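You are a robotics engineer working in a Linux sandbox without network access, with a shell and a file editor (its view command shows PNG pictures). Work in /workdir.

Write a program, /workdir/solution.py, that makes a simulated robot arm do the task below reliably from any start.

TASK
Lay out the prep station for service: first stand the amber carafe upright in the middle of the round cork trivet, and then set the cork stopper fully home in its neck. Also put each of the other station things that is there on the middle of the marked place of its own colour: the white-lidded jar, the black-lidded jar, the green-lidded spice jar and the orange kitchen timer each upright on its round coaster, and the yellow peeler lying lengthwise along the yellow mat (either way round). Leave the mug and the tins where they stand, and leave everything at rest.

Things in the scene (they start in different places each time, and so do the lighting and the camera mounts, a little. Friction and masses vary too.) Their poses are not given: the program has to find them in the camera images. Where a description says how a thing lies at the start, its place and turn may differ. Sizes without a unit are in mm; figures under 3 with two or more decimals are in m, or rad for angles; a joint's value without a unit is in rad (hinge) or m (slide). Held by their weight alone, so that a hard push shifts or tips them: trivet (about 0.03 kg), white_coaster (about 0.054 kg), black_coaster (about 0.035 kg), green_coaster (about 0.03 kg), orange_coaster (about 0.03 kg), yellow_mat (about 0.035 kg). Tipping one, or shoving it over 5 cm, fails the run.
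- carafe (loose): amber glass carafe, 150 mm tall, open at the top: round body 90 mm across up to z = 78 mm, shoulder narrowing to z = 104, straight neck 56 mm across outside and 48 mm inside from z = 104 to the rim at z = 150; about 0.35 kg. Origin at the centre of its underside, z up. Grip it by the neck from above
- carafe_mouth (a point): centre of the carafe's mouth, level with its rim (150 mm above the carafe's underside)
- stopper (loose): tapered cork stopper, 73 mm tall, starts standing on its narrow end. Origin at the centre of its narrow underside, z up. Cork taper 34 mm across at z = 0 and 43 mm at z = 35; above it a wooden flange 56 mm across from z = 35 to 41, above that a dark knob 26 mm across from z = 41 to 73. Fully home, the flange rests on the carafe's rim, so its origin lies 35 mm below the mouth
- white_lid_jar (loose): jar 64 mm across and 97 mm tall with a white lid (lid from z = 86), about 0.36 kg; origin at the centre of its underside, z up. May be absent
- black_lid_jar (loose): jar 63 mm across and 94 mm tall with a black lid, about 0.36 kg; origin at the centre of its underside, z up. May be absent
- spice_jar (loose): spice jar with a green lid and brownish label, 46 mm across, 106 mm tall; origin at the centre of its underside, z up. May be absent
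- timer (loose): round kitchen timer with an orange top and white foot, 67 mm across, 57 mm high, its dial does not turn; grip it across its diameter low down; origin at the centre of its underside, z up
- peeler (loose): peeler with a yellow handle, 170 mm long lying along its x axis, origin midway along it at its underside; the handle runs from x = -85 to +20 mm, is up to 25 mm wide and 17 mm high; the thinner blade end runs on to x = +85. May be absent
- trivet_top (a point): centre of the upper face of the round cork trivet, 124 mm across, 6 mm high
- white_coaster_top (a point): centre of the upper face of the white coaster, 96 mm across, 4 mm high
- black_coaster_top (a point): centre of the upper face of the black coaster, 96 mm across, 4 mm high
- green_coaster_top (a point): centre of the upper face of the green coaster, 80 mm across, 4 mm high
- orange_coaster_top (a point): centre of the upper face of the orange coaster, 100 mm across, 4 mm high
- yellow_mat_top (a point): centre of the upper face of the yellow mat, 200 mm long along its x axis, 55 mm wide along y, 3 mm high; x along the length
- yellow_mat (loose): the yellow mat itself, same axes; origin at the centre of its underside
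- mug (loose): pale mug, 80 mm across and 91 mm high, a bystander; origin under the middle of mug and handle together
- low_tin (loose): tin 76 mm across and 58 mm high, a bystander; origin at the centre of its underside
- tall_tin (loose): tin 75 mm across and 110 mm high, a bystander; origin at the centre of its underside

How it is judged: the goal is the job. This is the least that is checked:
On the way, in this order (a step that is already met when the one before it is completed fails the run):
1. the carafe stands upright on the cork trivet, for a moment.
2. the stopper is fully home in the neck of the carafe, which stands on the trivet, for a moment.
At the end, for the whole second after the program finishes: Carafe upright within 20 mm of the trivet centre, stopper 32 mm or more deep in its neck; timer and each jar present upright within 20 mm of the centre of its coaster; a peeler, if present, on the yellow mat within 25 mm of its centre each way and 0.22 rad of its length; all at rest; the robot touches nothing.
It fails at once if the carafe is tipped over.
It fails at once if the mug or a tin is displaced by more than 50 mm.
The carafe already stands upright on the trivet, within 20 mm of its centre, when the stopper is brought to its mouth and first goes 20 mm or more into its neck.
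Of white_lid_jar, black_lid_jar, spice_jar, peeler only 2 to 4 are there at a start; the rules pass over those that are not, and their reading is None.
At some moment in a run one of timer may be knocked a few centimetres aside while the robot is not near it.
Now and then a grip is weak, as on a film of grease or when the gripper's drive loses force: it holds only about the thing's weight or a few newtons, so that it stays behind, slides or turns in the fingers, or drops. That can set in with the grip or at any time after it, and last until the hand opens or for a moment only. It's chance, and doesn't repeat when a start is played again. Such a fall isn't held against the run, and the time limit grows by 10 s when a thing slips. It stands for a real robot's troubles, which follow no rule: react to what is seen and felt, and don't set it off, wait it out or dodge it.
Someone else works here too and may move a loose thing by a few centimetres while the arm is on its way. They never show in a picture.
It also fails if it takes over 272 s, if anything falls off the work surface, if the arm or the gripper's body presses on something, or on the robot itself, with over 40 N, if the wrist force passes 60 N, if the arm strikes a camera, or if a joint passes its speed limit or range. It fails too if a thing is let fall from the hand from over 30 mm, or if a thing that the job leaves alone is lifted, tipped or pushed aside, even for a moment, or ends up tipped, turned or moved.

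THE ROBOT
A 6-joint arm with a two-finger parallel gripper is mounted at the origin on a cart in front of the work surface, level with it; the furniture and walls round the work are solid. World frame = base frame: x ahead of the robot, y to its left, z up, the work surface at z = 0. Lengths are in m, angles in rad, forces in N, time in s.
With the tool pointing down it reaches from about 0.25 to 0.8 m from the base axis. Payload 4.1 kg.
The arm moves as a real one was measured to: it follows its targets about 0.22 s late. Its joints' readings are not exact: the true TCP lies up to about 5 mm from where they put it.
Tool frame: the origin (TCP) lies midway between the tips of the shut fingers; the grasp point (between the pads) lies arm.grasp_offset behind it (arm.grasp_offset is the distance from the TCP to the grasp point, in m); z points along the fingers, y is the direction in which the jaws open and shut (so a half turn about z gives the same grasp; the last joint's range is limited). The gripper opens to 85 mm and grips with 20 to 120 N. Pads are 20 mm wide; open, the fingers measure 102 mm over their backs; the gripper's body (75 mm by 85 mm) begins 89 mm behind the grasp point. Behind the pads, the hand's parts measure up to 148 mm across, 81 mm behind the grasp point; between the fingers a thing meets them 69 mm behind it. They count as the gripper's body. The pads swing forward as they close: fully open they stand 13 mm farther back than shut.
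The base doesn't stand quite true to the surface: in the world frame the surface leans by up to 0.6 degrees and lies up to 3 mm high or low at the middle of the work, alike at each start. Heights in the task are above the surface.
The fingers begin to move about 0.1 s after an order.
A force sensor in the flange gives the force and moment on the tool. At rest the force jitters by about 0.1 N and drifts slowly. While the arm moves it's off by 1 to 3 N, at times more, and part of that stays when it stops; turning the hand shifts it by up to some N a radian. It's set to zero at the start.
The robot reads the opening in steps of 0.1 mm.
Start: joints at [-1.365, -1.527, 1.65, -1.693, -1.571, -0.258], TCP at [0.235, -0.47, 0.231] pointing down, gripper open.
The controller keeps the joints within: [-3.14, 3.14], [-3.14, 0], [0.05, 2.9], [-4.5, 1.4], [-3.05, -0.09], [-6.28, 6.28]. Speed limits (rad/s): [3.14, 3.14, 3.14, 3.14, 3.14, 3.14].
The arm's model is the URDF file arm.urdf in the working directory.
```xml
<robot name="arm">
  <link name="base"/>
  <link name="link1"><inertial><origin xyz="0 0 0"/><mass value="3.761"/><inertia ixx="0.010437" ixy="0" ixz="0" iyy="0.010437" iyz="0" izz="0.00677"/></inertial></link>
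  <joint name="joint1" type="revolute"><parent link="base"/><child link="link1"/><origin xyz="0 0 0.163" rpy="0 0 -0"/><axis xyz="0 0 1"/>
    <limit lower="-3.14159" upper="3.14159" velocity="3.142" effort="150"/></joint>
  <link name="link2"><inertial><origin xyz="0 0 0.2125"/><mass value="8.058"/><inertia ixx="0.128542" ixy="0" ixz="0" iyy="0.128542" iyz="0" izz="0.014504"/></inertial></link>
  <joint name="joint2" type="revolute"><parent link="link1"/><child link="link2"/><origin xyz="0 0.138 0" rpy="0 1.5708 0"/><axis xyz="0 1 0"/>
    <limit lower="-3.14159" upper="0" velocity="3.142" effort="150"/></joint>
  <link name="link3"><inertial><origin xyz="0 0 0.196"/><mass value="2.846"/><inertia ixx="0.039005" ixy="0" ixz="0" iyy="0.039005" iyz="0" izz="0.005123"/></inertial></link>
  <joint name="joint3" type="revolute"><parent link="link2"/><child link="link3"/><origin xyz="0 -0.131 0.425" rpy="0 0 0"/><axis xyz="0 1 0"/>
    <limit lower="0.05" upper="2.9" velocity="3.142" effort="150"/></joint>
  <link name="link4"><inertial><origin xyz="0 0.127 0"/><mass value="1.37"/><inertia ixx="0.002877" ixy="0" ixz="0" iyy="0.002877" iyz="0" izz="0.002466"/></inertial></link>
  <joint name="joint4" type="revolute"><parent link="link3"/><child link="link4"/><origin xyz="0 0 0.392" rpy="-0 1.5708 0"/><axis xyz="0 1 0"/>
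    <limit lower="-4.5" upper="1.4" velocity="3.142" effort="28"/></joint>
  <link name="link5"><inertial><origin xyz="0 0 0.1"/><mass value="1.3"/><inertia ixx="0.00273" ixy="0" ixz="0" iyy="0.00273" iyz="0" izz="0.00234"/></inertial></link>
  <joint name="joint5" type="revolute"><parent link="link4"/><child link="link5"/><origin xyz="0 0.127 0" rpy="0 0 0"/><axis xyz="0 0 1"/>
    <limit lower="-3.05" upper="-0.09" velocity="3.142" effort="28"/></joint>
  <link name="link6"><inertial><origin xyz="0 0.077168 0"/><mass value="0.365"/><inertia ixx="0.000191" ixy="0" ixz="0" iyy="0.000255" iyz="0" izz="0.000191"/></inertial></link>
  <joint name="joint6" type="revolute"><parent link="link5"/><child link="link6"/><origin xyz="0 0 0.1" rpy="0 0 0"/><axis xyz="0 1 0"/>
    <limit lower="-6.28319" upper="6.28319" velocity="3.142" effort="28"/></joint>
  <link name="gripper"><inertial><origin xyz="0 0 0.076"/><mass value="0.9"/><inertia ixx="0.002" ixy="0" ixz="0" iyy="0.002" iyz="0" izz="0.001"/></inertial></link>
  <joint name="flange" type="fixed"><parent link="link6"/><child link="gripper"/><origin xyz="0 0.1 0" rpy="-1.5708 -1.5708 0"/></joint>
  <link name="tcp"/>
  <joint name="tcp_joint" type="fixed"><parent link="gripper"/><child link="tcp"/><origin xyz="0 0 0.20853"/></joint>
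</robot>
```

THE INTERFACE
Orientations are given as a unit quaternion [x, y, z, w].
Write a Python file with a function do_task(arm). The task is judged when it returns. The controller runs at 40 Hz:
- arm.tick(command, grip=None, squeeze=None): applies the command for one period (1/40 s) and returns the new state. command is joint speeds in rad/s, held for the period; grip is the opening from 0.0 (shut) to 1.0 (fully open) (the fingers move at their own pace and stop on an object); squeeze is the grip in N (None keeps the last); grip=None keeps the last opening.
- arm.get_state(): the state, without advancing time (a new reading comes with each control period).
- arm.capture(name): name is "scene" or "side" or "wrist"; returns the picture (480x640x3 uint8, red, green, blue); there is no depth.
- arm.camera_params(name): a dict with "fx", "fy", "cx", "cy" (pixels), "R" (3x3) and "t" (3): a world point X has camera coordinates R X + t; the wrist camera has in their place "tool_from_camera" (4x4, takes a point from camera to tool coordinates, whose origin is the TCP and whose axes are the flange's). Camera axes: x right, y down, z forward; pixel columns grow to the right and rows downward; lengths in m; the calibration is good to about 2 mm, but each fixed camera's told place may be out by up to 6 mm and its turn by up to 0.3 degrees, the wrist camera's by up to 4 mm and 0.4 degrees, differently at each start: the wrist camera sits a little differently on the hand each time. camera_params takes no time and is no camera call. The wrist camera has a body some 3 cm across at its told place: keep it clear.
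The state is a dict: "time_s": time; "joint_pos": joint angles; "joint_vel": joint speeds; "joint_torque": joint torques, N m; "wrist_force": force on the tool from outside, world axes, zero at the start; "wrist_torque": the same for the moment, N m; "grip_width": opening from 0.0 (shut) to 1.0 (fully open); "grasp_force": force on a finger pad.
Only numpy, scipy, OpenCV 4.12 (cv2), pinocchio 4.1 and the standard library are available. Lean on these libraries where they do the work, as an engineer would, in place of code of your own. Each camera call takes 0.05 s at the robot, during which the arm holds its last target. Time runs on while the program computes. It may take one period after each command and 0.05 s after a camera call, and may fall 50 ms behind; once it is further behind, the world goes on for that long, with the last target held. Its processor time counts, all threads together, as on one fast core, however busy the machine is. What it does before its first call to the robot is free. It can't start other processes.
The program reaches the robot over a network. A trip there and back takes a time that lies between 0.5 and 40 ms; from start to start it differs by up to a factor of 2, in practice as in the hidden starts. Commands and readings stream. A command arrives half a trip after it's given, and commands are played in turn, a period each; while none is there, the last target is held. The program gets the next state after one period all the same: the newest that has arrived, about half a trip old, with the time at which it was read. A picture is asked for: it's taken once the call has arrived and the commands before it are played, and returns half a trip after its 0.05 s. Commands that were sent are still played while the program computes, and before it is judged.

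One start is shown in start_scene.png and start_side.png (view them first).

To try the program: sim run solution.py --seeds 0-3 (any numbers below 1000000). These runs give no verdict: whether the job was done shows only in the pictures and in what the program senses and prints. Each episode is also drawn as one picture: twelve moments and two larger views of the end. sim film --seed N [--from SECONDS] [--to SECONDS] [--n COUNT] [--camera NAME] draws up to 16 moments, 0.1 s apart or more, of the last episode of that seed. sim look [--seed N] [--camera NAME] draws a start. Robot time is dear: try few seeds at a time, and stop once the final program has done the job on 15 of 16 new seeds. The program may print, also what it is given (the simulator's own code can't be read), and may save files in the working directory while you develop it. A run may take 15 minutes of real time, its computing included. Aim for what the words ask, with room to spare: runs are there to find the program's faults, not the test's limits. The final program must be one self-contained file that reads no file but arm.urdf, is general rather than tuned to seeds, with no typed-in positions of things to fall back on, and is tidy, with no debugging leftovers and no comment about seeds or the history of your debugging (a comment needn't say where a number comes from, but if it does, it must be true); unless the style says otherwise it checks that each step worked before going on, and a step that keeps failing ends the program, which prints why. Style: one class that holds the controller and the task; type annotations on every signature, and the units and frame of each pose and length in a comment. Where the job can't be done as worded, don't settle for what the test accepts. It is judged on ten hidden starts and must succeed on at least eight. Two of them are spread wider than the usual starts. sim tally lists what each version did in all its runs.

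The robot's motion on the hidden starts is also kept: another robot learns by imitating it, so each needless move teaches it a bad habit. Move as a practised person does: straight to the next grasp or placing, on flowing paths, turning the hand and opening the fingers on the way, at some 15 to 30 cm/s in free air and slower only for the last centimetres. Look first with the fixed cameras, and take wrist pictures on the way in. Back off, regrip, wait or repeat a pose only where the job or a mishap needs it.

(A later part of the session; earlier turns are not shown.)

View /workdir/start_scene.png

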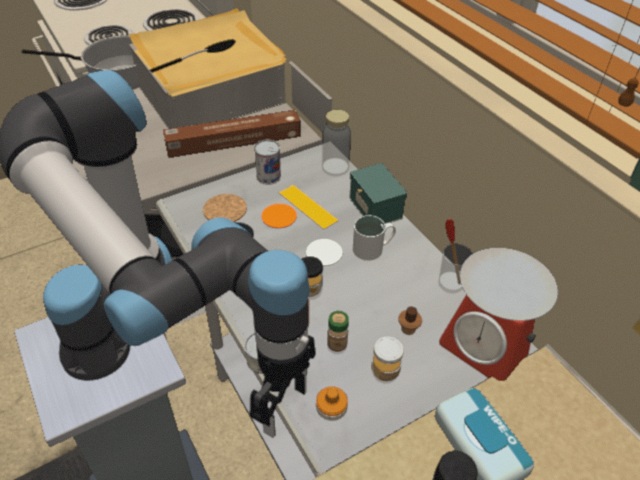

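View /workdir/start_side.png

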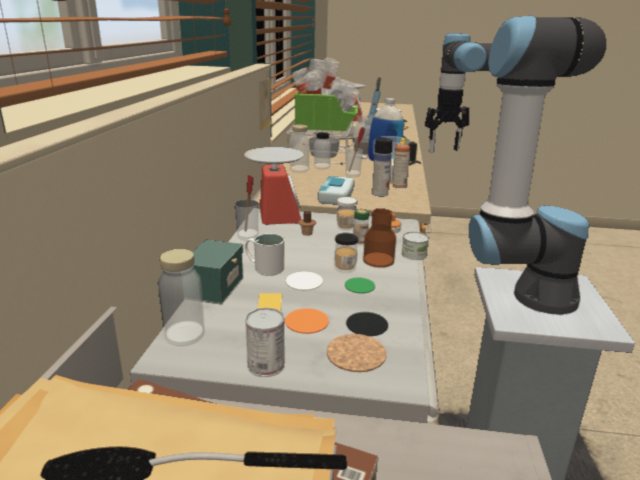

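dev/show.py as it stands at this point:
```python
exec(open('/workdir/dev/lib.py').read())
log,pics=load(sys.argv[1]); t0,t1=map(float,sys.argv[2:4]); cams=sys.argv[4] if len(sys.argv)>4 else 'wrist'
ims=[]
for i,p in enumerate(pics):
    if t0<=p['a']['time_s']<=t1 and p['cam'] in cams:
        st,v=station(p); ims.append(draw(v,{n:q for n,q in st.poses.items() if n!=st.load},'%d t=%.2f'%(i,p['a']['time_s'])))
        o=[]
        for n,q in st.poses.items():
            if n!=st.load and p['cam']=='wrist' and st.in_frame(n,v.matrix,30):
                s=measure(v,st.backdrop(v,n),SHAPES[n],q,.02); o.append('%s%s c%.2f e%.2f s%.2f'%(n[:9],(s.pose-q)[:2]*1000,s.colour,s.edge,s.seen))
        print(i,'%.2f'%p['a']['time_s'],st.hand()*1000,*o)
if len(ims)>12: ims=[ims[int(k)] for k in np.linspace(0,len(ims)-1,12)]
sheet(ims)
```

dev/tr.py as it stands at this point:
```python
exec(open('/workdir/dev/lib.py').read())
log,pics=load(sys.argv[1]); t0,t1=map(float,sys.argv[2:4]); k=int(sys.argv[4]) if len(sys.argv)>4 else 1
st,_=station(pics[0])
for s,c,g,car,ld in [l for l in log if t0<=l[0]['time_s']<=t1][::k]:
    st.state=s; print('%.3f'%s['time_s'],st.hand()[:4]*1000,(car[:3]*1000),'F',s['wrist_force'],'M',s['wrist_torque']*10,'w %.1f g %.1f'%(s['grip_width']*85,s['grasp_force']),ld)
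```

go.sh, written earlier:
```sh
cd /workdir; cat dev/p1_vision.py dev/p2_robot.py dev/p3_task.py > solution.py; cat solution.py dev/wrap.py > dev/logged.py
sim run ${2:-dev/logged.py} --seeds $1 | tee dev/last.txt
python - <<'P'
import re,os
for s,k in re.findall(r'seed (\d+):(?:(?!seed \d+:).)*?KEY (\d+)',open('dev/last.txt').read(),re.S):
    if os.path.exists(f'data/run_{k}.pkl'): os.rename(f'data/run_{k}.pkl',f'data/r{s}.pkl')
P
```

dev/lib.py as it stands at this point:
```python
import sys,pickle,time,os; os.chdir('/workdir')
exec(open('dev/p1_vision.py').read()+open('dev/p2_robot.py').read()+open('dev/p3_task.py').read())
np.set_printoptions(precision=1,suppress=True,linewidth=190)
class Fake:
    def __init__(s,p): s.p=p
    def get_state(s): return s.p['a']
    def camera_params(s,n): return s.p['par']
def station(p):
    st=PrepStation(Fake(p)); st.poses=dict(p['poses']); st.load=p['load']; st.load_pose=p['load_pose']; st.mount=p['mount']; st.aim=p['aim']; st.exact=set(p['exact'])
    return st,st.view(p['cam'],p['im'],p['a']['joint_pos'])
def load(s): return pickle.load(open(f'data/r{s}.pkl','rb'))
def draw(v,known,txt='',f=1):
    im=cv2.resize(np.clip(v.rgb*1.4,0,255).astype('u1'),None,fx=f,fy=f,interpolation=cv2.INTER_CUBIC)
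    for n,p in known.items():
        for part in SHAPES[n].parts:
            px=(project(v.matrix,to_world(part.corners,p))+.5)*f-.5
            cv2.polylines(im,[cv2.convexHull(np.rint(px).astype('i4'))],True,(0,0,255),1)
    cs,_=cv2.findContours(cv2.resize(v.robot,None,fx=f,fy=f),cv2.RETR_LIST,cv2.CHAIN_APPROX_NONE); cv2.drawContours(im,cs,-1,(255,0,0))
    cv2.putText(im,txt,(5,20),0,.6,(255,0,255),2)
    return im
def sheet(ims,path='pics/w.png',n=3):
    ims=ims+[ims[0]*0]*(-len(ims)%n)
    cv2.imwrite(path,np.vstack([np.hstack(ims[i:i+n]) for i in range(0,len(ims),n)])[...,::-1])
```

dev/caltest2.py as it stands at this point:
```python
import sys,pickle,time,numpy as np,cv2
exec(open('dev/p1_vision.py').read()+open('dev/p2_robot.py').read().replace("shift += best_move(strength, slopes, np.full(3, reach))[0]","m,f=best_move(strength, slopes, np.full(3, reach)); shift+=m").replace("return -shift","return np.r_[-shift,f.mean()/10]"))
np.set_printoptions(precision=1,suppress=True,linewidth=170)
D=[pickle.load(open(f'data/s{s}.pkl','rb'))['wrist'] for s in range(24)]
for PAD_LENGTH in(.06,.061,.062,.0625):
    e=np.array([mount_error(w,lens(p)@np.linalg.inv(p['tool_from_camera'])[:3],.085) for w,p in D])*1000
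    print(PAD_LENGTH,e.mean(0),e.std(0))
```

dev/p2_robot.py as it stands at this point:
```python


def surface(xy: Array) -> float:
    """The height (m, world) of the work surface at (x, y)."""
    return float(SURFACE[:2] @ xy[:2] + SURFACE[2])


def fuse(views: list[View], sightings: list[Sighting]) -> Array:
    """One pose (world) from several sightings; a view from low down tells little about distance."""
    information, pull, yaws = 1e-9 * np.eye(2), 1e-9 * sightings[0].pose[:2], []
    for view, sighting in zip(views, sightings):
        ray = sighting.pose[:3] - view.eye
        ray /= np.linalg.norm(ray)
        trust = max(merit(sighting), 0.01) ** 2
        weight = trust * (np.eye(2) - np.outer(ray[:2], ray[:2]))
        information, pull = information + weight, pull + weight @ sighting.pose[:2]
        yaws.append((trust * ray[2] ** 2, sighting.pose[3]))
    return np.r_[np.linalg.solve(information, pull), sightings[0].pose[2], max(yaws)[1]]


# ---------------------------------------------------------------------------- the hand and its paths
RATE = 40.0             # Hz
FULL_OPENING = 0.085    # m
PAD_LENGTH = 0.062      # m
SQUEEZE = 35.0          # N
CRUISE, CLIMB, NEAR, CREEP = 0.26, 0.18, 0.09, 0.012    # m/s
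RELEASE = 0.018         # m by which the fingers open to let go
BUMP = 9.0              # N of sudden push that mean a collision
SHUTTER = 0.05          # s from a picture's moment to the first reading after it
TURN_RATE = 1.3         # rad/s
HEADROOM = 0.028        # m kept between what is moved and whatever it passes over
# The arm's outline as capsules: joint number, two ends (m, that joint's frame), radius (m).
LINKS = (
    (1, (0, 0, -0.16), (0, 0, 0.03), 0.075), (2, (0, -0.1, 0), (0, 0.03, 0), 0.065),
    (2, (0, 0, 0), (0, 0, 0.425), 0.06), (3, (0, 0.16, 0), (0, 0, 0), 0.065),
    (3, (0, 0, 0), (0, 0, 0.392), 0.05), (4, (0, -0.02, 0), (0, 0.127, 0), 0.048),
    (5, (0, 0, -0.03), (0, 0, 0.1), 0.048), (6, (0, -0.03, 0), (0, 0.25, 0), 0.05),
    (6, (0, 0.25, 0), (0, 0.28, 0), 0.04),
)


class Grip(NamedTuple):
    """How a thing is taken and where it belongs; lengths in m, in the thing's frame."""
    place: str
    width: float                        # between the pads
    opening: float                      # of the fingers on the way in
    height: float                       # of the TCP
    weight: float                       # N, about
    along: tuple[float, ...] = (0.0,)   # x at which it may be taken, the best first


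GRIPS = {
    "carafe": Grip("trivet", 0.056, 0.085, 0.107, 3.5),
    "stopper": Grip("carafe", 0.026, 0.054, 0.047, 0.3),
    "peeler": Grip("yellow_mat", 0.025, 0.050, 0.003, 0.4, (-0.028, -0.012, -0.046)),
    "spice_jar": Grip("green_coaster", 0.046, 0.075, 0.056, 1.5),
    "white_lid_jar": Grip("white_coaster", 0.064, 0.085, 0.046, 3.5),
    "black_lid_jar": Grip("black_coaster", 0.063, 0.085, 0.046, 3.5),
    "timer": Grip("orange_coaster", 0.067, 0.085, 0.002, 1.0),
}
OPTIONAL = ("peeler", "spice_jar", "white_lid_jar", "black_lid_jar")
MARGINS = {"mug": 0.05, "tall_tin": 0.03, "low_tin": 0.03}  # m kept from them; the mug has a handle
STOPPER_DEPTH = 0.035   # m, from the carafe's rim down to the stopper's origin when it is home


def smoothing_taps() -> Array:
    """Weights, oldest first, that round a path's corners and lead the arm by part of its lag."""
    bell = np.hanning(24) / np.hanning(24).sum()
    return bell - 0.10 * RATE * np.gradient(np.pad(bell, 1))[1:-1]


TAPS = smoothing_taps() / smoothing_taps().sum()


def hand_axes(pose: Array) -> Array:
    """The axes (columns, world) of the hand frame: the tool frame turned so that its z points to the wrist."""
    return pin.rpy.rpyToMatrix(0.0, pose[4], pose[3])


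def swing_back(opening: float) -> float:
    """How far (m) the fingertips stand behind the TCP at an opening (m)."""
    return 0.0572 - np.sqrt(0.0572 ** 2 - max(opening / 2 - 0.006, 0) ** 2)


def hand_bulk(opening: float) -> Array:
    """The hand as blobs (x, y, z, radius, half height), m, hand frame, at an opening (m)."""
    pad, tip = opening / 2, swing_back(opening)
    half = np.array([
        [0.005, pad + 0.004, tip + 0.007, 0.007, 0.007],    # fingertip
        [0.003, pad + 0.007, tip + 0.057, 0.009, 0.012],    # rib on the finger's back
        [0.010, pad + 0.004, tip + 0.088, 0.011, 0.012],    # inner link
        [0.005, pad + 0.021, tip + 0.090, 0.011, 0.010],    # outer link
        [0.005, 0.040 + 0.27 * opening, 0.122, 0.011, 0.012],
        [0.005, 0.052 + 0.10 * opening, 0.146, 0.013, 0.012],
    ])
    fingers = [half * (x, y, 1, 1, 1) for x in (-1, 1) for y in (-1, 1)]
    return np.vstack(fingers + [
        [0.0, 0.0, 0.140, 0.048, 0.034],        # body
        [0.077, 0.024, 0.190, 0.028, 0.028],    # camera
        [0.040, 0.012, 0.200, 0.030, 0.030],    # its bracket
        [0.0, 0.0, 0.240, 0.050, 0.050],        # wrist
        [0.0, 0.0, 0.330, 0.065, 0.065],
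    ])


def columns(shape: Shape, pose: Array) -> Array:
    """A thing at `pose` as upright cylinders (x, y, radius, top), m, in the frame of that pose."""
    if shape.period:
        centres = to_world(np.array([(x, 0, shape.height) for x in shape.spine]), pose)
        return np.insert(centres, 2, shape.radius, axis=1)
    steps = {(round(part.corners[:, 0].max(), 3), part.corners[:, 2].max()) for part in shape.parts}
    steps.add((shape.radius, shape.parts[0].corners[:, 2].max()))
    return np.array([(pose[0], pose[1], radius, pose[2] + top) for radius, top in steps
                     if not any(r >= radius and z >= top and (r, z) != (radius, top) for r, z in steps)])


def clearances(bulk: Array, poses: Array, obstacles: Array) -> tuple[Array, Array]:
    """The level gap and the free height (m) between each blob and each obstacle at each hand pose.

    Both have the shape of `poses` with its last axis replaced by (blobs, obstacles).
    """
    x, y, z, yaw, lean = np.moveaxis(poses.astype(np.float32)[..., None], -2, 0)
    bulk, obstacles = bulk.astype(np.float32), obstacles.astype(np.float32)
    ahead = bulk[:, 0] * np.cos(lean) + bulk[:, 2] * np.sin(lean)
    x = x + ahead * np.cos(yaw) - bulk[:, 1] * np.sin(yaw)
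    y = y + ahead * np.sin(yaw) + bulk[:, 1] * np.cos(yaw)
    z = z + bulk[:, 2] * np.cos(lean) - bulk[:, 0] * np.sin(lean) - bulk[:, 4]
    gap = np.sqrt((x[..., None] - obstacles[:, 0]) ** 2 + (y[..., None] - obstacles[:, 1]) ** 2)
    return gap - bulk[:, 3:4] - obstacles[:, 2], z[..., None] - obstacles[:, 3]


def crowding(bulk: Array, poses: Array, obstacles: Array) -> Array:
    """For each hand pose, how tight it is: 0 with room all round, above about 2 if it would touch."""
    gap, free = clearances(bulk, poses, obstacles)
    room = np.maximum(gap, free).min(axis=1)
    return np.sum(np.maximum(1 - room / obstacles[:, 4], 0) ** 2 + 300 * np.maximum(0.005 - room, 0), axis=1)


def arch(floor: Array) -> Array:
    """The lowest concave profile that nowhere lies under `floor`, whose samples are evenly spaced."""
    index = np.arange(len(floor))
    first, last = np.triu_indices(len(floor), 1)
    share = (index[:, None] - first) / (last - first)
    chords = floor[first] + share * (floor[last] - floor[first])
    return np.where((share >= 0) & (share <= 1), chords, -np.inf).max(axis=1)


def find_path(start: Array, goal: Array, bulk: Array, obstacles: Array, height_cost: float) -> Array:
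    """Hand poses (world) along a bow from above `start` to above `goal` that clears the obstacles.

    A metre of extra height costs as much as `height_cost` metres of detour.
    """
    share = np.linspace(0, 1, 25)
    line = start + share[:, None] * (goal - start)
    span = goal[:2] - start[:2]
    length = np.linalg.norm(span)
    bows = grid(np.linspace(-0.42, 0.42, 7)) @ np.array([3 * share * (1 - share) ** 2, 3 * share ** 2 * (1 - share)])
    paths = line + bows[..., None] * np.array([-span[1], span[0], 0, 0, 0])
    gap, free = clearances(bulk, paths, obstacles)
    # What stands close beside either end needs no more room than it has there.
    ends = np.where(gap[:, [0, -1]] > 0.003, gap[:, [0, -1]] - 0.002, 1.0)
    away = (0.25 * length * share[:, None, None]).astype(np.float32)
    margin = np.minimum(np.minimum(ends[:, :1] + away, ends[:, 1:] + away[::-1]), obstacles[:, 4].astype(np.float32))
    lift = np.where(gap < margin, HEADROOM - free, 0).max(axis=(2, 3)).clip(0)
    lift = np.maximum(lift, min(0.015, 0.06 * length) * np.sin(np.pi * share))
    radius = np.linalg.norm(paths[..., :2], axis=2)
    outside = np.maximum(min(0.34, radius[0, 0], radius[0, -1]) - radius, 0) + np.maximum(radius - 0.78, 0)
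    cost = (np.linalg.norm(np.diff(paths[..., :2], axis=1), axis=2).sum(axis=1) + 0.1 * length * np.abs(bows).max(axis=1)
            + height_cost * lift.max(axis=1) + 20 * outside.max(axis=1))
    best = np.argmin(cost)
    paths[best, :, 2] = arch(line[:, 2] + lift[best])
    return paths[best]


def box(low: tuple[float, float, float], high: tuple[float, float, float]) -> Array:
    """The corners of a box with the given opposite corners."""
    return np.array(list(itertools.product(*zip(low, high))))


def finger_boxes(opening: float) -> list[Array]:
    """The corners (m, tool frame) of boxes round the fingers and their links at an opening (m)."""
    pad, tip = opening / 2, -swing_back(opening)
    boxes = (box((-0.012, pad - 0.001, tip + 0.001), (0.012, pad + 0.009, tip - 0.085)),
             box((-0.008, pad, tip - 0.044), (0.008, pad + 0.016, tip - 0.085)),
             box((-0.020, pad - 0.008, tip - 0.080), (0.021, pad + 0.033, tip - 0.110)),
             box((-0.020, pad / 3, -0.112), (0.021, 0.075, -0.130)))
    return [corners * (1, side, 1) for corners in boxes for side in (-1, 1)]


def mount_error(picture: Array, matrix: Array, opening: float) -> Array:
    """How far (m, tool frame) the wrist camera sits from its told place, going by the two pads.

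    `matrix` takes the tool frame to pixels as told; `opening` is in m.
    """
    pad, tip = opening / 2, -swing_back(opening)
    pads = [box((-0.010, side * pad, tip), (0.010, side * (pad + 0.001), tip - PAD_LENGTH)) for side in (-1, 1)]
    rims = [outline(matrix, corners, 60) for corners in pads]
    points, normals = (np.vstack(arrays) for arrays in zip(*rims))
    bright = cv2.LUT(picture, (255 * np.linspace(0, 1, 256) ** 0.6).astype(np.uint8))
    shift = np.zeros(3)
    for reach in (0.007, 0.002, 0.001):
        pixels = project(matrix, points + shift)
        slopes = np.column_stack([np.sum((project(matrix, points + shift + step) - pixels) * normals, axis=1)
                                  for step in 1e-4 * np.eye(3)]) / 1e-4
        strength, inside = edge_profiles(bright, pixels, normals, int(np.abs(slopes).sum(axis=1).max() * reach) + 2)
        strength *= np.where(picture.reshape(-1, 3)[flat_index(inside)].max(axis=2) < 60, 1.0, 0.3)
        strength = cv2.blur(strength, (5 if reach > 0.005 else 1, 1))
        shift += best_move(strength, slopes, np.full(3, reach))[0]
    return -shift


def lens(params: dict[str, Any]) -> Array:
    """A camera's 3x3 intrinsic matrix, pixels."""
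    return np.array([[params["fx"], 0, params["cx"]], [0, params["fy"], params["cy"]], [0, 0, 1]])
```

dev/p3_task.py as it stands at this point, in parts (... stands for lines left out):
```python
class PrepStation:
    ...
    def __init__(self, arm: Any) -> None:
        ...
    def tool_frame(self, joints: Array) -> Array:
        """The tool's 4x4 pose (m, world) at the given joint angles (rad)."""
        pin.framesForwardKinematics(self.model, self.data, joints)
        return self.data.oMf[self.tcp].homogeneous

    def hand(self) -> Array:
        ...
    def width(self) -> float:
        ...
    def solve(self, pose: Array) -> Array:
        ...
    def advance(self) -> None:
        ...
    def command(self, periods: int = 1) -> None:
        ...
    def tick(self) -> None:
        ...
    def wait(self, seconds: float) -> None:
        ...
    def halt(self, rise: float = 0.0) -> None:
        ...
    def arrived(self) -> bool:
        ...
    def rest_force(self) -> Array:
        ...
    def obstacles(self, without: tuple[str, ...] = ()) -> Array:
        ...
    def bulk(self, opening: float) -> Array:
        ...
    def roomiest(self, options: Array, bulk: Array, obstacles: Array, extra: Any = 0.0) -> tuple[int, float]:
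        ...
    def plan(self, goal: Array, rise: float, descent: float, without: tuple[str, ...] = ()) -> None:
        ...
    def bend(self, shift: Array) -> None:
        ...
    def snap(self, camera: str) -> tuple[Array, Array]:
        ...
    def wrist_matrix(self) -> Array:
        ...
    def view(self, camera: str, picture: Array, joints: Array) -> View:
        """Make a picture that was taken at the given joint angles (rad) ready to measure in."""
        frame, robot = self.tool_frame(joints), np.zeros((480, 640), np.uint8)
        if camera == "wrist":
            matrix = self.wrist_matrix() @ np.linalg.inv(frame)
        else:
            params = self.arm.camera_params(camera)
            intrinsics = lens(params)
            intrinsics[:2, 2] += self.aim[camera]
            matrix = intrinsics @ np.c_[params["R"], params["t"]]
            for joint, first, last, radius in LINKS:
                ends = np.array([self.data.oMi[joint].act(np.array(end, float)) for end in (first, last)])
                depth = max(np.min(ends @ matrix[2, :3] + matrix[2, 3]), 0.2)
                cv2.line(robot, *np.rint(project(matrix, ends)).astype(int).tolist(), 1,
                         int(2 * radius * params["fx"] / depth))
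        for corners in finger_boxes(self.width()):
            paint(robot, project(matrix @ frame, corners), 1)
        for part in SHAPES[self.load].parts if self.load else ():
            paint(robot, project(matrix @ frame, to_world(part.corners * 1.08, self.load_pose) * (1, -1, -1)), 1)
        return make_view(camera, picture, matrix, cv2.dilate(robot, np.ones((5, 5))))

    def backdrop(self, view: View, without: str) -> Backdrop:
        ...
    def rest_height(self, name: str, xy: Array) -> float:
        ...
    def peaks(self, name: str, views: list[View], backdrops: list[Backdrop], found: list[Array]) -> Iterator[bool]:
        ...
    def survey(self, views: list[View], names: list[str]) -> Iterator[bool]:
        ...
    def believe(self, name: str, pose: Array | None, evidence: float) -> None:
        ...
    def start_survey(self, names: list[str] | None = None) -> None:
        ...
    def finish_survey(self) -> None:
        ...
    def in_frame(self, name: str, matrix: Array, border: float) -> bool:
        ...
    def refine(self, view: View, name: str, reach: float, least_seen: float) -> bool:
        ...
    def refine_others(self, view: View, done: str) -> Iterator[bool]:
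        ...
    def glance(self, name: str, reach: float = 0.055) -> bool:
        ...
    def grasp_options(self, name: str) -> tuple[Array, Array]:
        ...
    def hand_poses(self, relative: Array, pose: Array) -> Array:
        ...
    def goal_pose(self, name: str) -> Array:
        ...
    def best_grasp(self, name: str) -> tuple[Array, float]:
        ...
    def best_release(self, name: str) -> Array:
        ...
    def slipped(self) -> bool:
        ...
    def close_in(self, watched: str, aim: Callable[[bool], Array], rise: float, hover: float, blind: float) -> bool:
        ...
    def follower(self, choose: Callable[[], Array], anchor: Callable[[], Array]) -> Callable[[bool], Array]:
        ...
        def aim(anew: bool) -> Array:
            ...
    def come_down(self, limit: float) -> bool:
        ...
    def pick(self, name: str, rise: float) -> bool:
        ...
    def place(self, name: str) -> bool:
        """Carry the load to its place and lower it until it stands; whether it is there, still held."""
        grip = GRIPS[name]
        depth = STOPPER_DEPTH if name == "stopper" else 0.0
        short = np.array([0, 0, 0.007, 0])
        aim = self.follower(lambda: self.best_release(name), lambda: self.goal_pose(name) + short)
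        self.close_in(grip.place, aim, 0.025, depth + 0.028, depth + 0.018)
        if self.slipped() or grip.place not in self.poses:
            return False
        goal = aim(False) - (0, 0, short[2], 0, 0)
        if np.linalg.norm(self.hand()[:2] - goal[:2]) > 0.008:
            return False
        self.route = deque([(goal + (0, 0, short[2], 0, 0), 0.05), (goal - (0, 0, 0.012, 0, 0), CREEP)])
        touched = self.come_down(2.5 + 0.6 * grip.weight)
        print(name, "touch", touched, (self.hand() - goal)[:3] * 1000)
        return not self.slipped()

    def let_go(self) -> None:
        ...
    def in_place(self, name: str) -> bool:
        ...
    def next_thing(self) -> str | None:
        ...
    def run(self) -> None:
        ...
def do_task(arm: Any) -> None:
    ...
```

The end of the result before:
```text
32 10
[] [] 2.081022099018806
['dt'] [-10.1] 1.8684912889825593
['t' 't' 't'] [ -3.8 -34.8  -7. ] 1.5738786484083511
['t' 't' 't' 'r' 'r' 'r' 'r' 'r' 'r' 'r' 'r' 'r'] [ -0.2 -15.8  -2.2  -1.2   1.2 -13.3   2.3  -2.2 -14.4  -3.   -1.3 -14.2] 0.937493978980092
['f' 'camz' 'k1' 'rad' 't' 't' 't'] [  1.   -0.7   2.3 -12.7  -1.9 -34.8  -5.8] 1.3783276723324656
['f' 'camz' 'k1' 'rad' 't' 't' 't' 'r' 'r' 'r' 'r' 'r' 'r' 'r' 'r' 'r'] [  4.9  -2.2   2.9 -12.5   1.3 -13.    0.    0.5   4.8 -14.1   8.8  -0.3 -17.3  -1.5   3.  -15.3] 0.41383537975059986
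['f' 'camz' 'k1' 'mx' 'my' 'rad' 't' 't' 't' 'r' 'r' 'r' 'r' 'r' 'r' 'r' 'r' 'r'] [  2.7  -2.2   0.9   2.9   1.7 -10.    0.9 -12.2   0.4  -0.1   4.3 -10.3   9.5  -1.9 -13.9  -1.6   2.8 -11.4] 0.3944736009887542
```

```bash
cd /workdir; python - <<'E'
import pickle,numpy as np
for s in(0,1,2,3):
    log,pics=pickle.load(open(f'data/r{s}.pkl','rb')); print(s,np.round([p['b']['time_s']-p['a']['time_s'] for p in pics],3)[:22])
s=open('dev/p2_robot.py').read()
s=s.replace("0.09, 0.012 ","0.09, 0.008 ").replace("TURN_RATE =","WRIST_ROLL = -0.013     # rad about the tool's z by which wrist pictures are turned; fitted to overlapping ones\nTURN_RATE =")
open('dev/p2_robot.py','w').write(s)
s=open('dev/p3_task.py').read()
s=s.replace("matrix = self.wrist_matrix() @ np.linalg.inv(frame)","frame[:3, :3] = frame[:3, :3] @ pin.rpy.rpyToMatrix(0.0, 0.0, WRIST_ROLL)\n            matrix = self.wrist_matrix() @ np.linalg.inv(frame)")
s=s.replace("return self.data.oMf[self.tcp].homogeneous","return self.data.oMf[self.tcp].homogeneous.copy()")
s=s.replace("short = np.array([0, 0, 0.007, 0])","short = np.array([0, 0, 0.003, 0])")
open('dev/p3_task.py','w').write(s)
E
time bash dev/go.sh 0-3
```

```text
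0 [0.05  0.058 0.05  0.05  0.058 0.05  0.05  0.05  0.058 0.05  0.05 ]
1 [0.05  0.05  0.058 0.05  0.05  0.05  0.058 0.05  0.05  0.05  0.058 0.05
 0.05  0.05  0.058 0.05  0.05  0.05  0.058 0.05  0.05  0.05 ]
2 [0.05  0.058 0.05  0.05  0.058 0.05  0.05  0.058 0.05  0.05  0.058 0.05
 0.05  0.058 0.05  0.05  0.058 0.05  0.05  0.058 0.05  0.05 ]
3 [0.05  0.05  0.058 0.05  0.05  0.05  0.058 0.05  0.05  0.05  0.05  0.058
 0.05  0.05  0.05  0.058 0.05  0.05  0.05  0.058 0.05  0.05 ]
seed 0: stopped at 7.71 s: the force at the wrist passed 60 N (7.71 s, 0.82 s of it while the program computed)
  peaks (forces smoothed over 0.04 s; joint_speed as a share of its limit): {'wrist_N': 61.18, 'joint_speed': 0.16}
  printed:
    KEY 47830950
    1.1 0.3 carafe
    7.7 carafe touch True [ 0.4 -0.5 13.5]
seed 1: ran (41.03 s, 0.83 s of it while the program computed)
  peaks (forces smoothed over 0.04 s; joint_speed as a share of its limit): {'wrist_N': 9.04, 'joint_speed': 0.22}; upsets: ['timer knocked at 39.0 s']
  printed:
    KEY 50285064
    1.0 0.3 carafe
    7.5 carafe touch True [-0.2 -0.   0.1]
    7.8   off [  -0.2   -0.    -0.  -785.4]
    7.8 7.8 stopper
    15.5 stopper touch True [ 0.   0.  -0.4]
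    15.9   off [-1.   0.6  0.   0. ]
    15.9 15.9 timer
    22.1 timer touch True [-0.1 -0.   0.2]
    22.4   off [   0.6   -0.7    0.  -785.4]
    22.4 22.4 white_lid_jar
    30.3 white_lid_jar touch True [-0.2  0.1 -0.4]
    30.6   off [   0.8   -1.5   -0.  -785.4]
    30.6 30.6 black_lid_jar
    38.0 black_lid_jar touch True [-0.2  0.1 -0.2]
    38.3   off [   0.3   -0.5   -0.  -785.4]
    39.6 END {'carafe': [-1.0, 0.0], 'stopper': [-1.0, 1.0], 'white_lid_jar': [1.0, -1.0], 'black_lid_jar': [0.0, -0.0], 'timer': [1.0, -1.0]}
seed 2: ran (16.78 s, 0.72 s of it while the program computed)
  peaks (forces smoothed over 0.04 s; joint_speed as a share of its limit): {'wrist_N': 9.68, 'joint_speed': 0.17}; upsets: ['carafe was moved 19 mm at 2.2 s']
  printed:
    KEY 49266018
    1.0 0.3 carafe
    8.8 carafe touch True [-0.2  0.1 -0.3]
    9.1   off [    0.4    -0.4     0.  -1047.2]
    9.1 9.1 stopper
    15.1 stopper touch True [-0.   0.  -0.4]
    15.4   off [-1.1  1.1  0.   0. ]
    15.4 15.4 carafe
    15.4 Stopped: carafe would not stay on its place
    15.4 END {'carafe': [-10.0, -14.0], 'stopper': [-1.0, 1.0], 'spice_jar': [-19.0, -466.0], 'white_lid_jar': [175.0, -368.0], 'black_lid_jar': [-171.0, -360.0], 'timer': [243.0, -442.0]}
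seed 3: ran (59.47 s, 0.88 s of it while the program computed)
  peaks (forces smoothed over 0.04 s; joint_speed as a share of its limit): {'wrist_N': 11.91, 'joint_speed': 0.27}; upsets: ['carafe was moved 25 mm at 2.2 s', 'timer knocked at 37.8 s']
  printed:
    KEY 49113607
    1.1 0.3 carafe
    7.5 carafe touch True [-0.3 -0.   0.1]
    7.8   off [   0.4    0.5    0.  -916.3]
    7.8 7.8 stopper
    16.2 stopper touch True [ 0.1  0.  -0.6]
    16.6   off [ 0.1  0.  -0.   0. ]
    16.6 16.6 black_lid_jar
    23.5 black_lid_jar touch True [-0.1 -0.   0.1]
    23.9   off [   0.7   -0.     0.  -654.5]
    23.9 23.9 white_lid_jar
    33.5 white_lid_jar touch True [-0.2 -0.   0.3]
    33.8   off [  -4.2    1.3   -0.  -654.5]
    33.8 33.8 peeler
    40.9 peeler touch True [-0.  -0.  -0.2]
    41.2   off [ 0.8 -0.   0.  -0. ]
    41.2 41.2 spice_jar
    48.6 spice_jar touch True [-0.   0.  -0.4]
    49.0   off [   -0.     -1.8    -0.  -1309. ]
    49.0 49.0 timer
    56.4 timer touch True [-0.   0.  -0.2]
    56.7   off [   0.5   -0.5    0.  -654.5]
    58.0 END {'carafe': [3.0, -5.0], 'stopper': [0.0, 0.0], 'peeler': [1.0, -0.0], 'spice_jar': [-0.0, -2.0], 'white_lid_jar': [-4.0, 1.0], 'black_lid_jar': [1.0, -0.0], 'timer': [1.0, -0.0]}
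seed 0 drawn, picture: /workdir/pics/film_36_0.png
seed 1 drawn, picture: /workdir/pics/film_36_1.png
seed 2 drawn, picture: /workdir/pics/film_36_2.png
seed 3 drawn, picture: /workdir/pics/film_36_3.png
4 run

real	2m1.284s
user	0m0.065s
sys	0m0.039s
```

```bash
cd /workdir; ls data/r*; sim film --seed 0 --from 4.5 --to 7.7 --n 12 --camera side; python dev/show.py 2 8 16 wristsceneside
```

View /workdir/pics/film_36_3.png

```text
data/r0.pkl
data/r1.pkl
data/r2.pkl
data/r3.pkl
picture: /workdir/pics/part_0_0.png
12 8.80 [  437.9   -15.6   112.8 -1047.2     0.4]
13 8.90 [  438.    -15.5   112.6 -1047.1     0.1]
14 9.01 [  437.9   -15.5   112.8 -1047.2     0.5] carafe[ 0.7 -0.5] c1.00 e0.43 s0.90 trivet[0. 0.] c0.33 e0.66 s0.60 green_coa[0. 0.] c1.00 e0.64 s1.00
15 10.26 [  460.3  -112.3   156.8 -1047.2     0.1] trivet[ -8.5 -15.8] c0.39 e0.69 s0.65 green_coa[ -7.4 -21.3] c1.00 e0.69 s1.00 black_lid[ 0.3 -1.3] c0.96 e0.75 s0.97 white_lid[ -3.1 -18.1] c0.75 e0.56 s0.70 stopper[-1.9 -1.6] c1.00 e0.66 s1.00
16 10.66 [  476.7  -190.1   123.7 -1047.4     0.1] black_lid[ 0.6 -1.3] c0.42 e0.71 s0.46 stopper[0. 0.] c1.00 e0.62 s1.00
17 11.07 [  479.6  -213.4    90.6 -1047.3    -0. ] stopper[-0.2  1.6] c1.00 e0.63 s0.96
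18 13.27 [  463.7   -93.3   179.4 -1047.2    -0. ] carafe[ 3.7 18.2] c-0.00 e0.29 s0.20 trivet[ -9.6 -14. ] c0.17 e0.70 s0.33 green_coa[-0.6  2.2] c1.00 e0.70 s1.00 black_lid[0. 0.] c0.95 e0.76 s1.00 white_lid[-4.4 -2.1] c0.93 e0.48 s1.00
19 13.67 [  442.9   -30.4   223.2 -1046.9    -0.4] orange_co[ -8.1 -15.2] c0.06 e0.80 s0.31 carafe[ 2.2 -9.1] c0.31 e0.37 s0.72 trivet[ -9.2 -15.2] c0.33 e0.70 s0.62 green_coa[-1.1  1.6] c1.00 e0.72 s1.00 black_coa[ -9.5 -20. ] c1.00 e0.79 s1.00 black_lid[-1.  -0.6] c0.94 e0.79 s1.00 white_lid[-5.  -2.4] c0.89 e0.53 s0.73
20 15.07 [  436.9   -14.8   167.5 -1047.2    -0.2]
21 15.18 [  437.    -14.9   167.4 -1047.2    -0.8]
22 15.28 [  436.8   -14.8   167.4 -1047.2     0. ] orange_co[ -5. -20.] c0.00 e0.00 s0.00 carafe[ 0.6 -0.2] c0.63 e0.52 s0.87 trivet[ -9.6 -15.1] c0.33 e0.68 s0.60 green_coa[-0.8  1.3] c1.00 e0.71 s1.00 black_coa[ 0.2 -1.6] c1.00 e0.77 s1.00 black_lid[-0.5 -0.8] c0.90 e0.74 s0.57 stopper[-1.1  1.1] c0.20 e0.59 s0.60
23 15.38 [  436.8   -14.8   167.7 -1047.2    -0. ]
24 15.43 [  436.8   -14.8   167.7 -1047.2     0. ]
```

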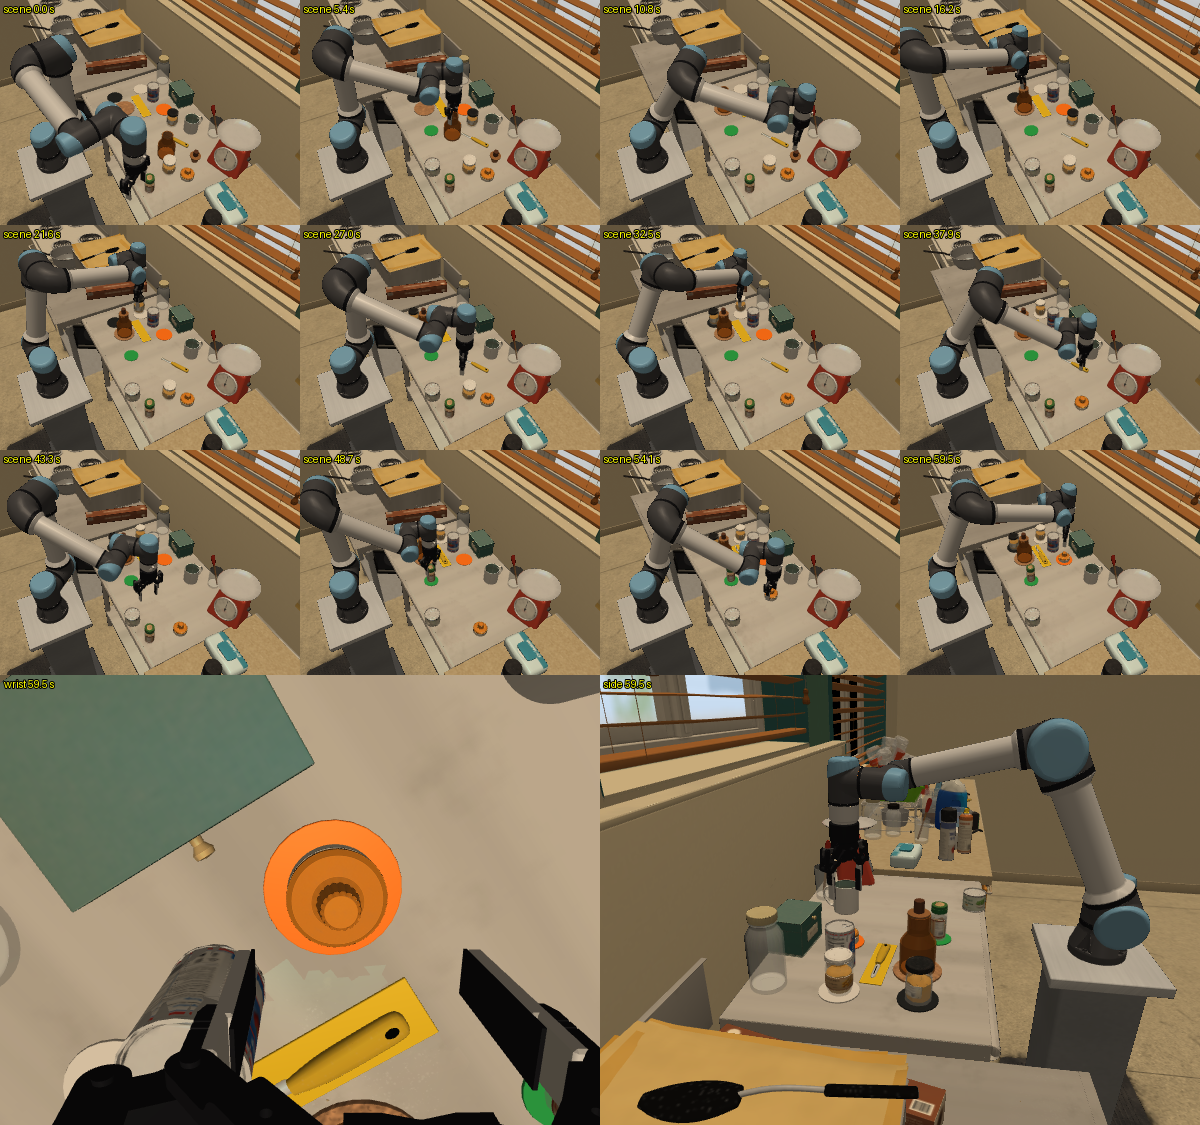

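View /workdir/pics/part_0_0.png

View /workdir/pics/w.png

```bash
cd /workdir; python dev/tr.py 0 4.5 7.8 3
```

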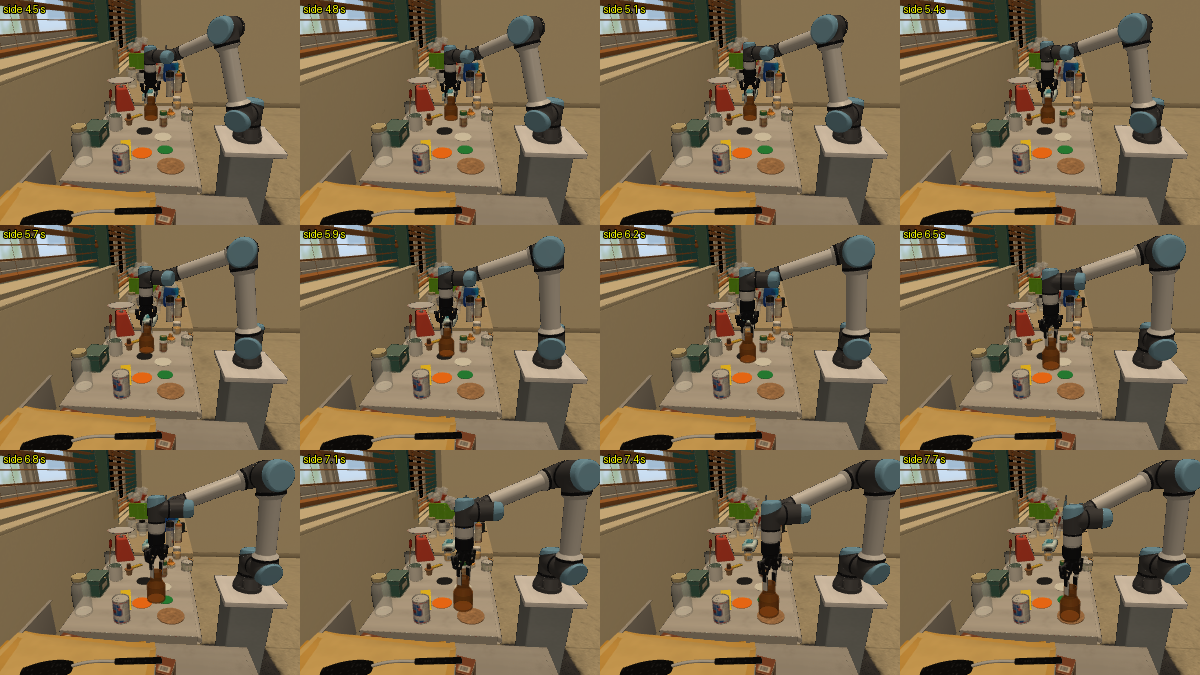

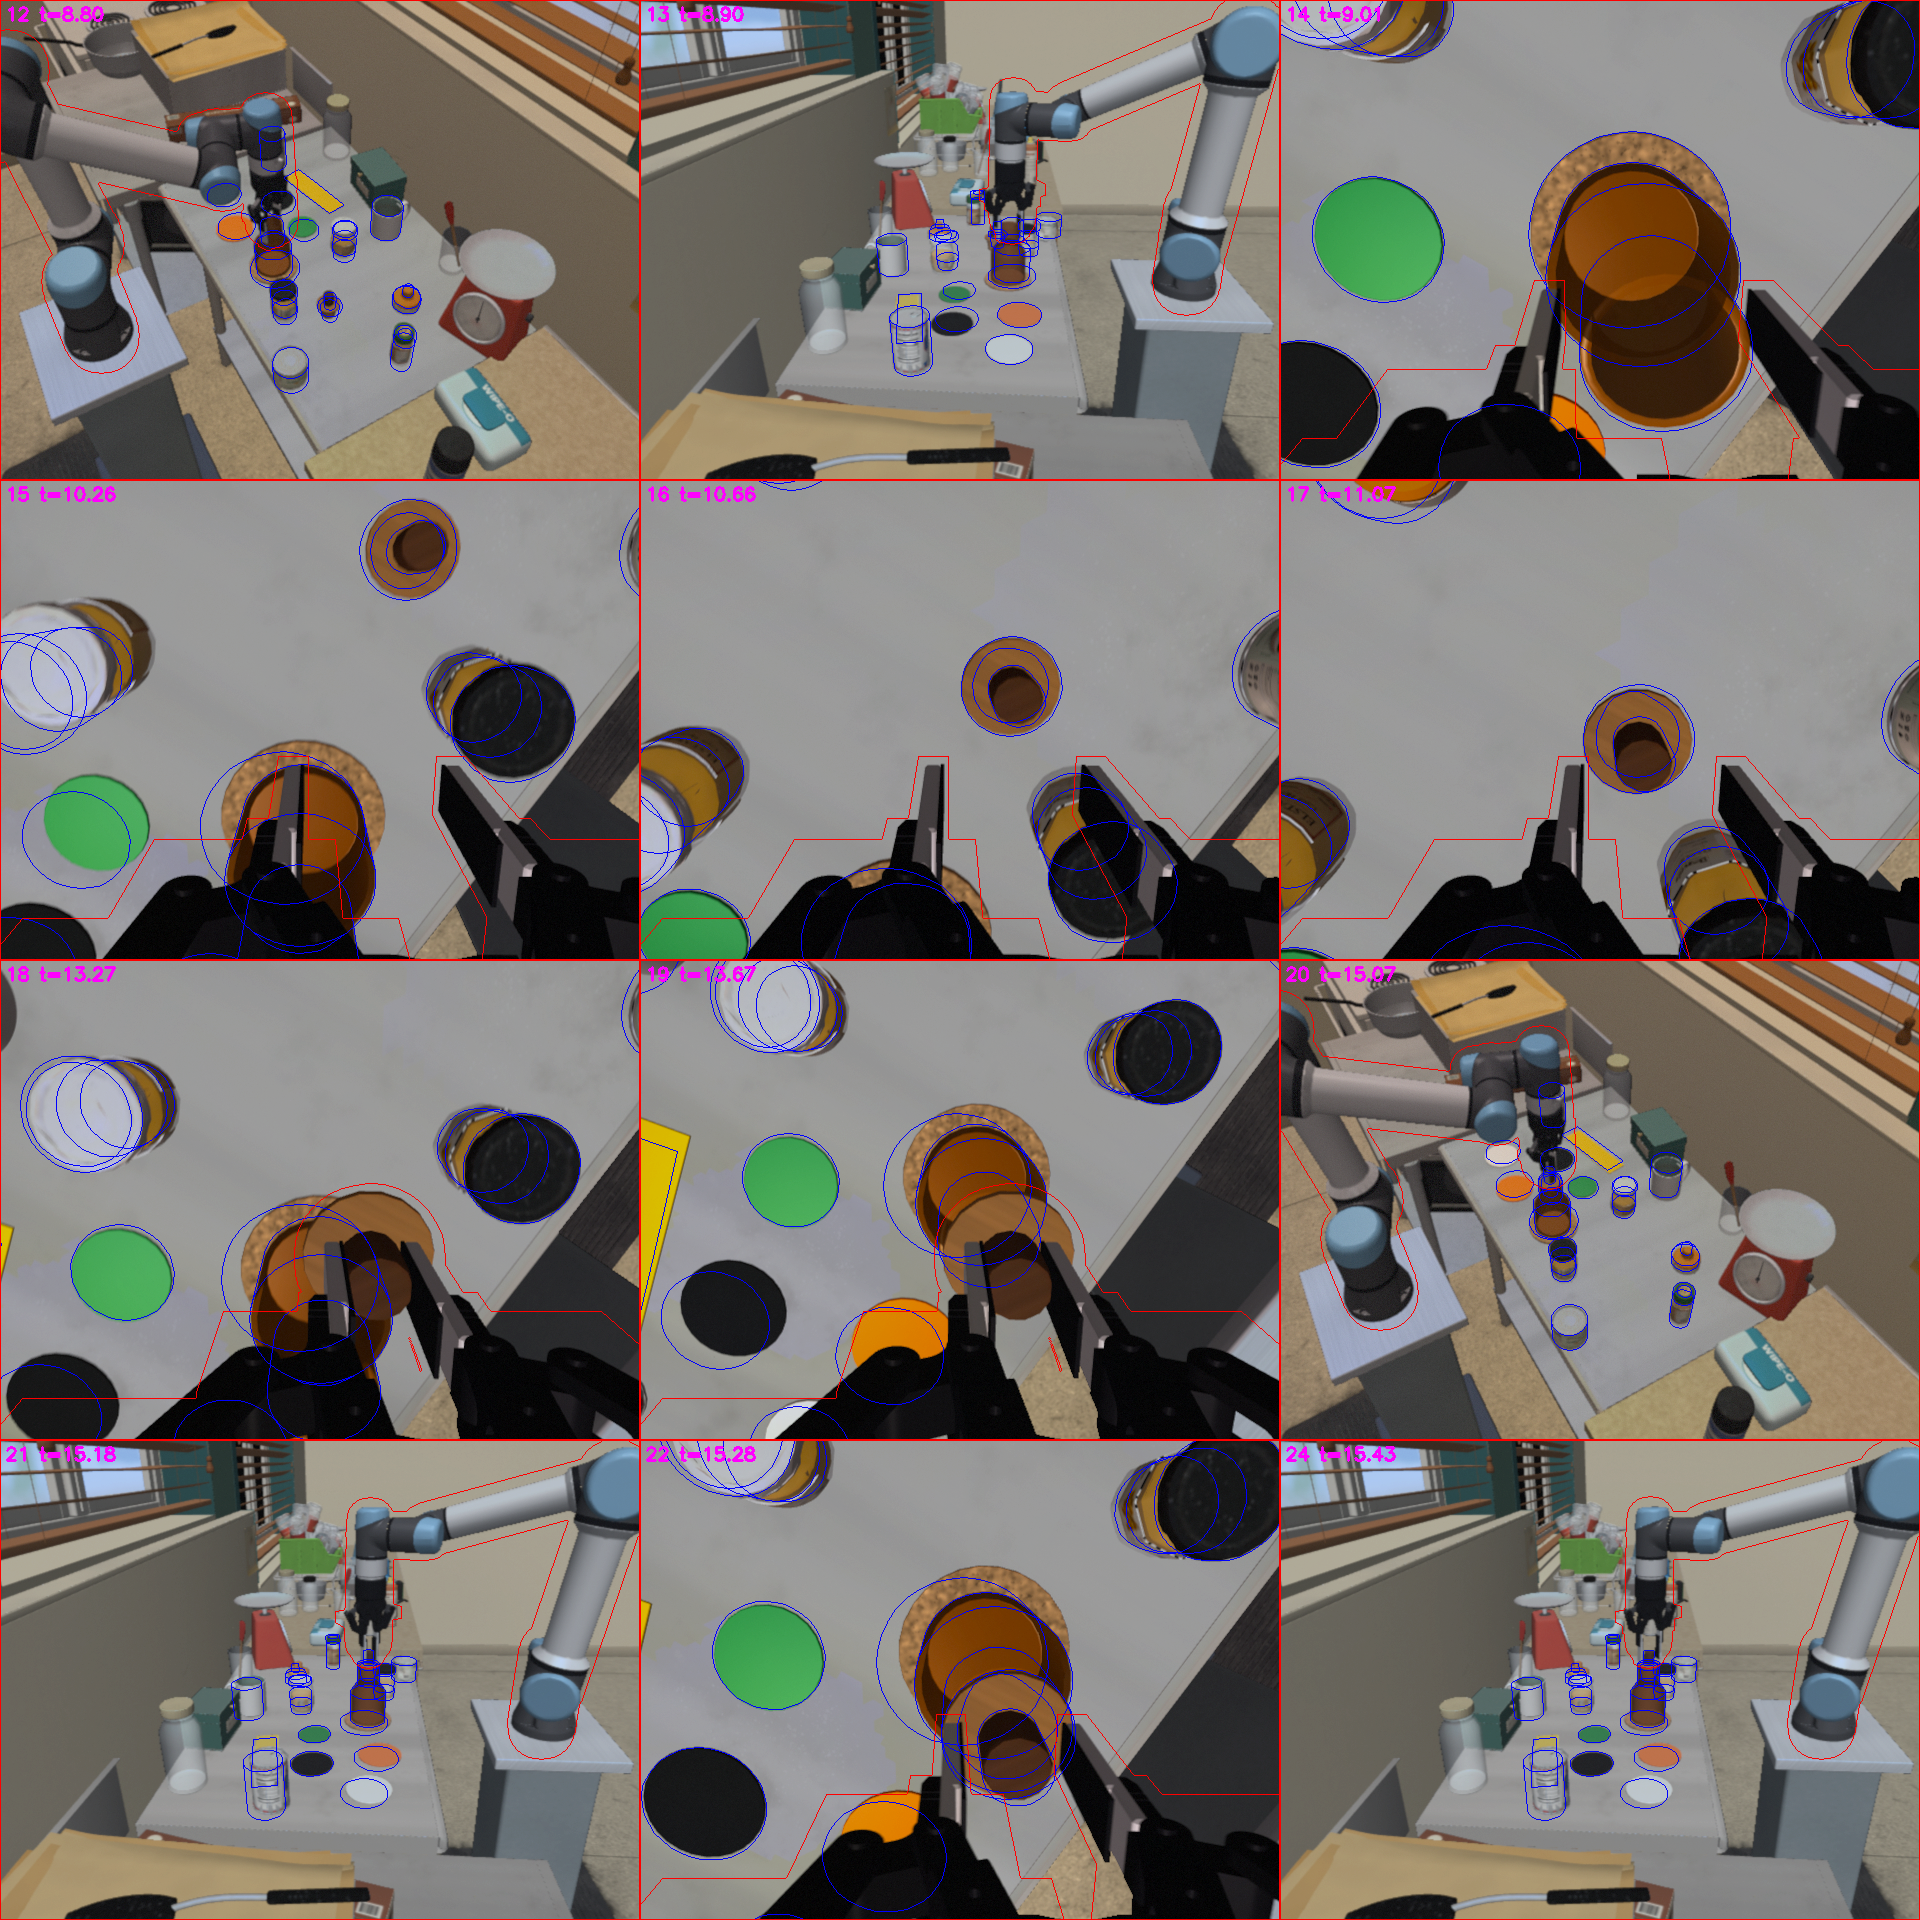

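```text
4.517 [  550.   -244.4   107.5 -1047.2] [ 549.7 -244.2  107. ] F [ 0.2 -0.1  4.3] M [-0.4 -0.3  0.2] w 54.4 g 39.1 None
4.592 [  550.   -244.4   107.5 -1047.2] [ 549.7 -244.2  111.5] F [0.2 0.1 5. ] M [-0.8  0.   0.2] w 54.4 g 39.0 carafe
4.667 [  550.   -244.4   107.5 -1047.2] [ 549.7 -244.2  125. ] F [ 0.1 -0.2  4.9] M [-1.  -0.1  0.1] w 54.4 g 39.0 carafe
4.742 [  549.9  -244.4   107.6 -1047.2] [ 551.  -234.9  133. ] F [ 0.3 -0.4  2.2] M [-1.6 -0.9  0.1] w 54.4 g 38.8 carafe
4.817 [  549.6  -244.1   107.9 -1047.2] [ 553.7 -215.7  135. ] F [-0.5  0.1 -4.3] M [ 0.   0.3 -0. ] w 54.4 g 38.3 carafe
4.892 [  549.5  -243.8   109.8 -1047.1] [ 549.6 -244.1  110.9] F [-0.4  0.4 -3. ] M [0.7 0.5 0.1] w 54.4 g 38.3 carafe
4.967 [  549.6  -243.8   110.8 -1047. ] [ 549.6 -244.1  110.9] F [-0.5  0.3 -3.5] M [0.2 0.1 0.1] w 54.4 g 38.3 carafe
5.042 [  549.5  -243.9   110.8 -1047.2] [ 549.6 -244.1  110.9] F [-0.7 -0.  -3.9] M [0.1 0.3 0.2] w 54.4 g 38.3 carafe
5.117 [  549.4  -243.9   110.7 -1047.2] [ 549.6 -244.1  110.9] F [-0.6  0.2 -3.8] M [-0.1  0.2  0.1] w 54.4 g 38.3 carafe
5.192 [  549.4  -243.9   110.6 -1047.2] [ 549.6 -244.1  110.9] F [-0.6  0.  -3.8] M [-0.1  0.3 -0. ] w 54.4 g 38.3 carafe
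5.267 [  549.4  -243.9   110.6 -1047.2] [ 549.6 -244.1  110.9] F [-0.5  0.  -3.7] M [-0.   0.1  0.2] w 54.4 g 38.3 carafe
5.342 [  549.4  -243.9   110.5 -1047.2] [ 549.6 -244.1  110.9] F [-0.6  0.1 -3.7] M [ 0.   0.2 -0.1] w 54.4 g 38.3 carafe
5.417 [  549.4  -243.9   110.5 -1047.2] [ 549.6 -244.1  110.9] F [-0.6  0.2 -3.9] M [-0.   0.1  0.1] w 54.4 g 38.3 carafe
5.492 [  549.4  -243.9   110.5 -1047.2] [ 549.6 -244.1  110.9] F [-0.4  0.1 -3.6] M [0.  0.2 0. ] w 54.4 g 38.3 carafe
5.567 [  549.4  -243.9   110.5 -1047.2] [ 549.6 -244.1  110.9] F [-0.6  0.  -3.8] M [-0.   0.3  0. ] w 54.4 g 38.3 carafe
5.642 [  549.4  -243.9   110.5 -1047.2] [ 549.6 -244.1  110.9] F [-0.5  0.2 -3.8] M [-0.   0.2  0.2] w 54.4 g 38.3 carafe
5.717 [  549.4  -243.9   110.5 -1047.2] [ 549.6 -244.1  110.9] F [-0.6  0.3 -3.9] M [-0.   0.2  0.1] w 54.4 g 38.3 carafe
5.792 [  549.4  -243.9   110.5 -1047.2] [ 549.6 -244.1  110.9] F [-0.5 -0.  -3.6] M [-0.1  0.3  0.1] w 54.4 g 38.3 carafe
5.917 [  549.4  -243.9   110.5 -1047.2] [ 549.6 -244.1  110.9] F [-0.4  0.2 -3.8] M [-0.1  0.3  0.1] w 54.4 g 38.3 carafe
6.042 [  549.4  -243.9   110.5 -1047.2] [ 549.6 -244.1  110.9] F [-0.5  0.1 -3.7] M [-0.   0.1  0.2] w 54.4 g 38.3 carafe
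```

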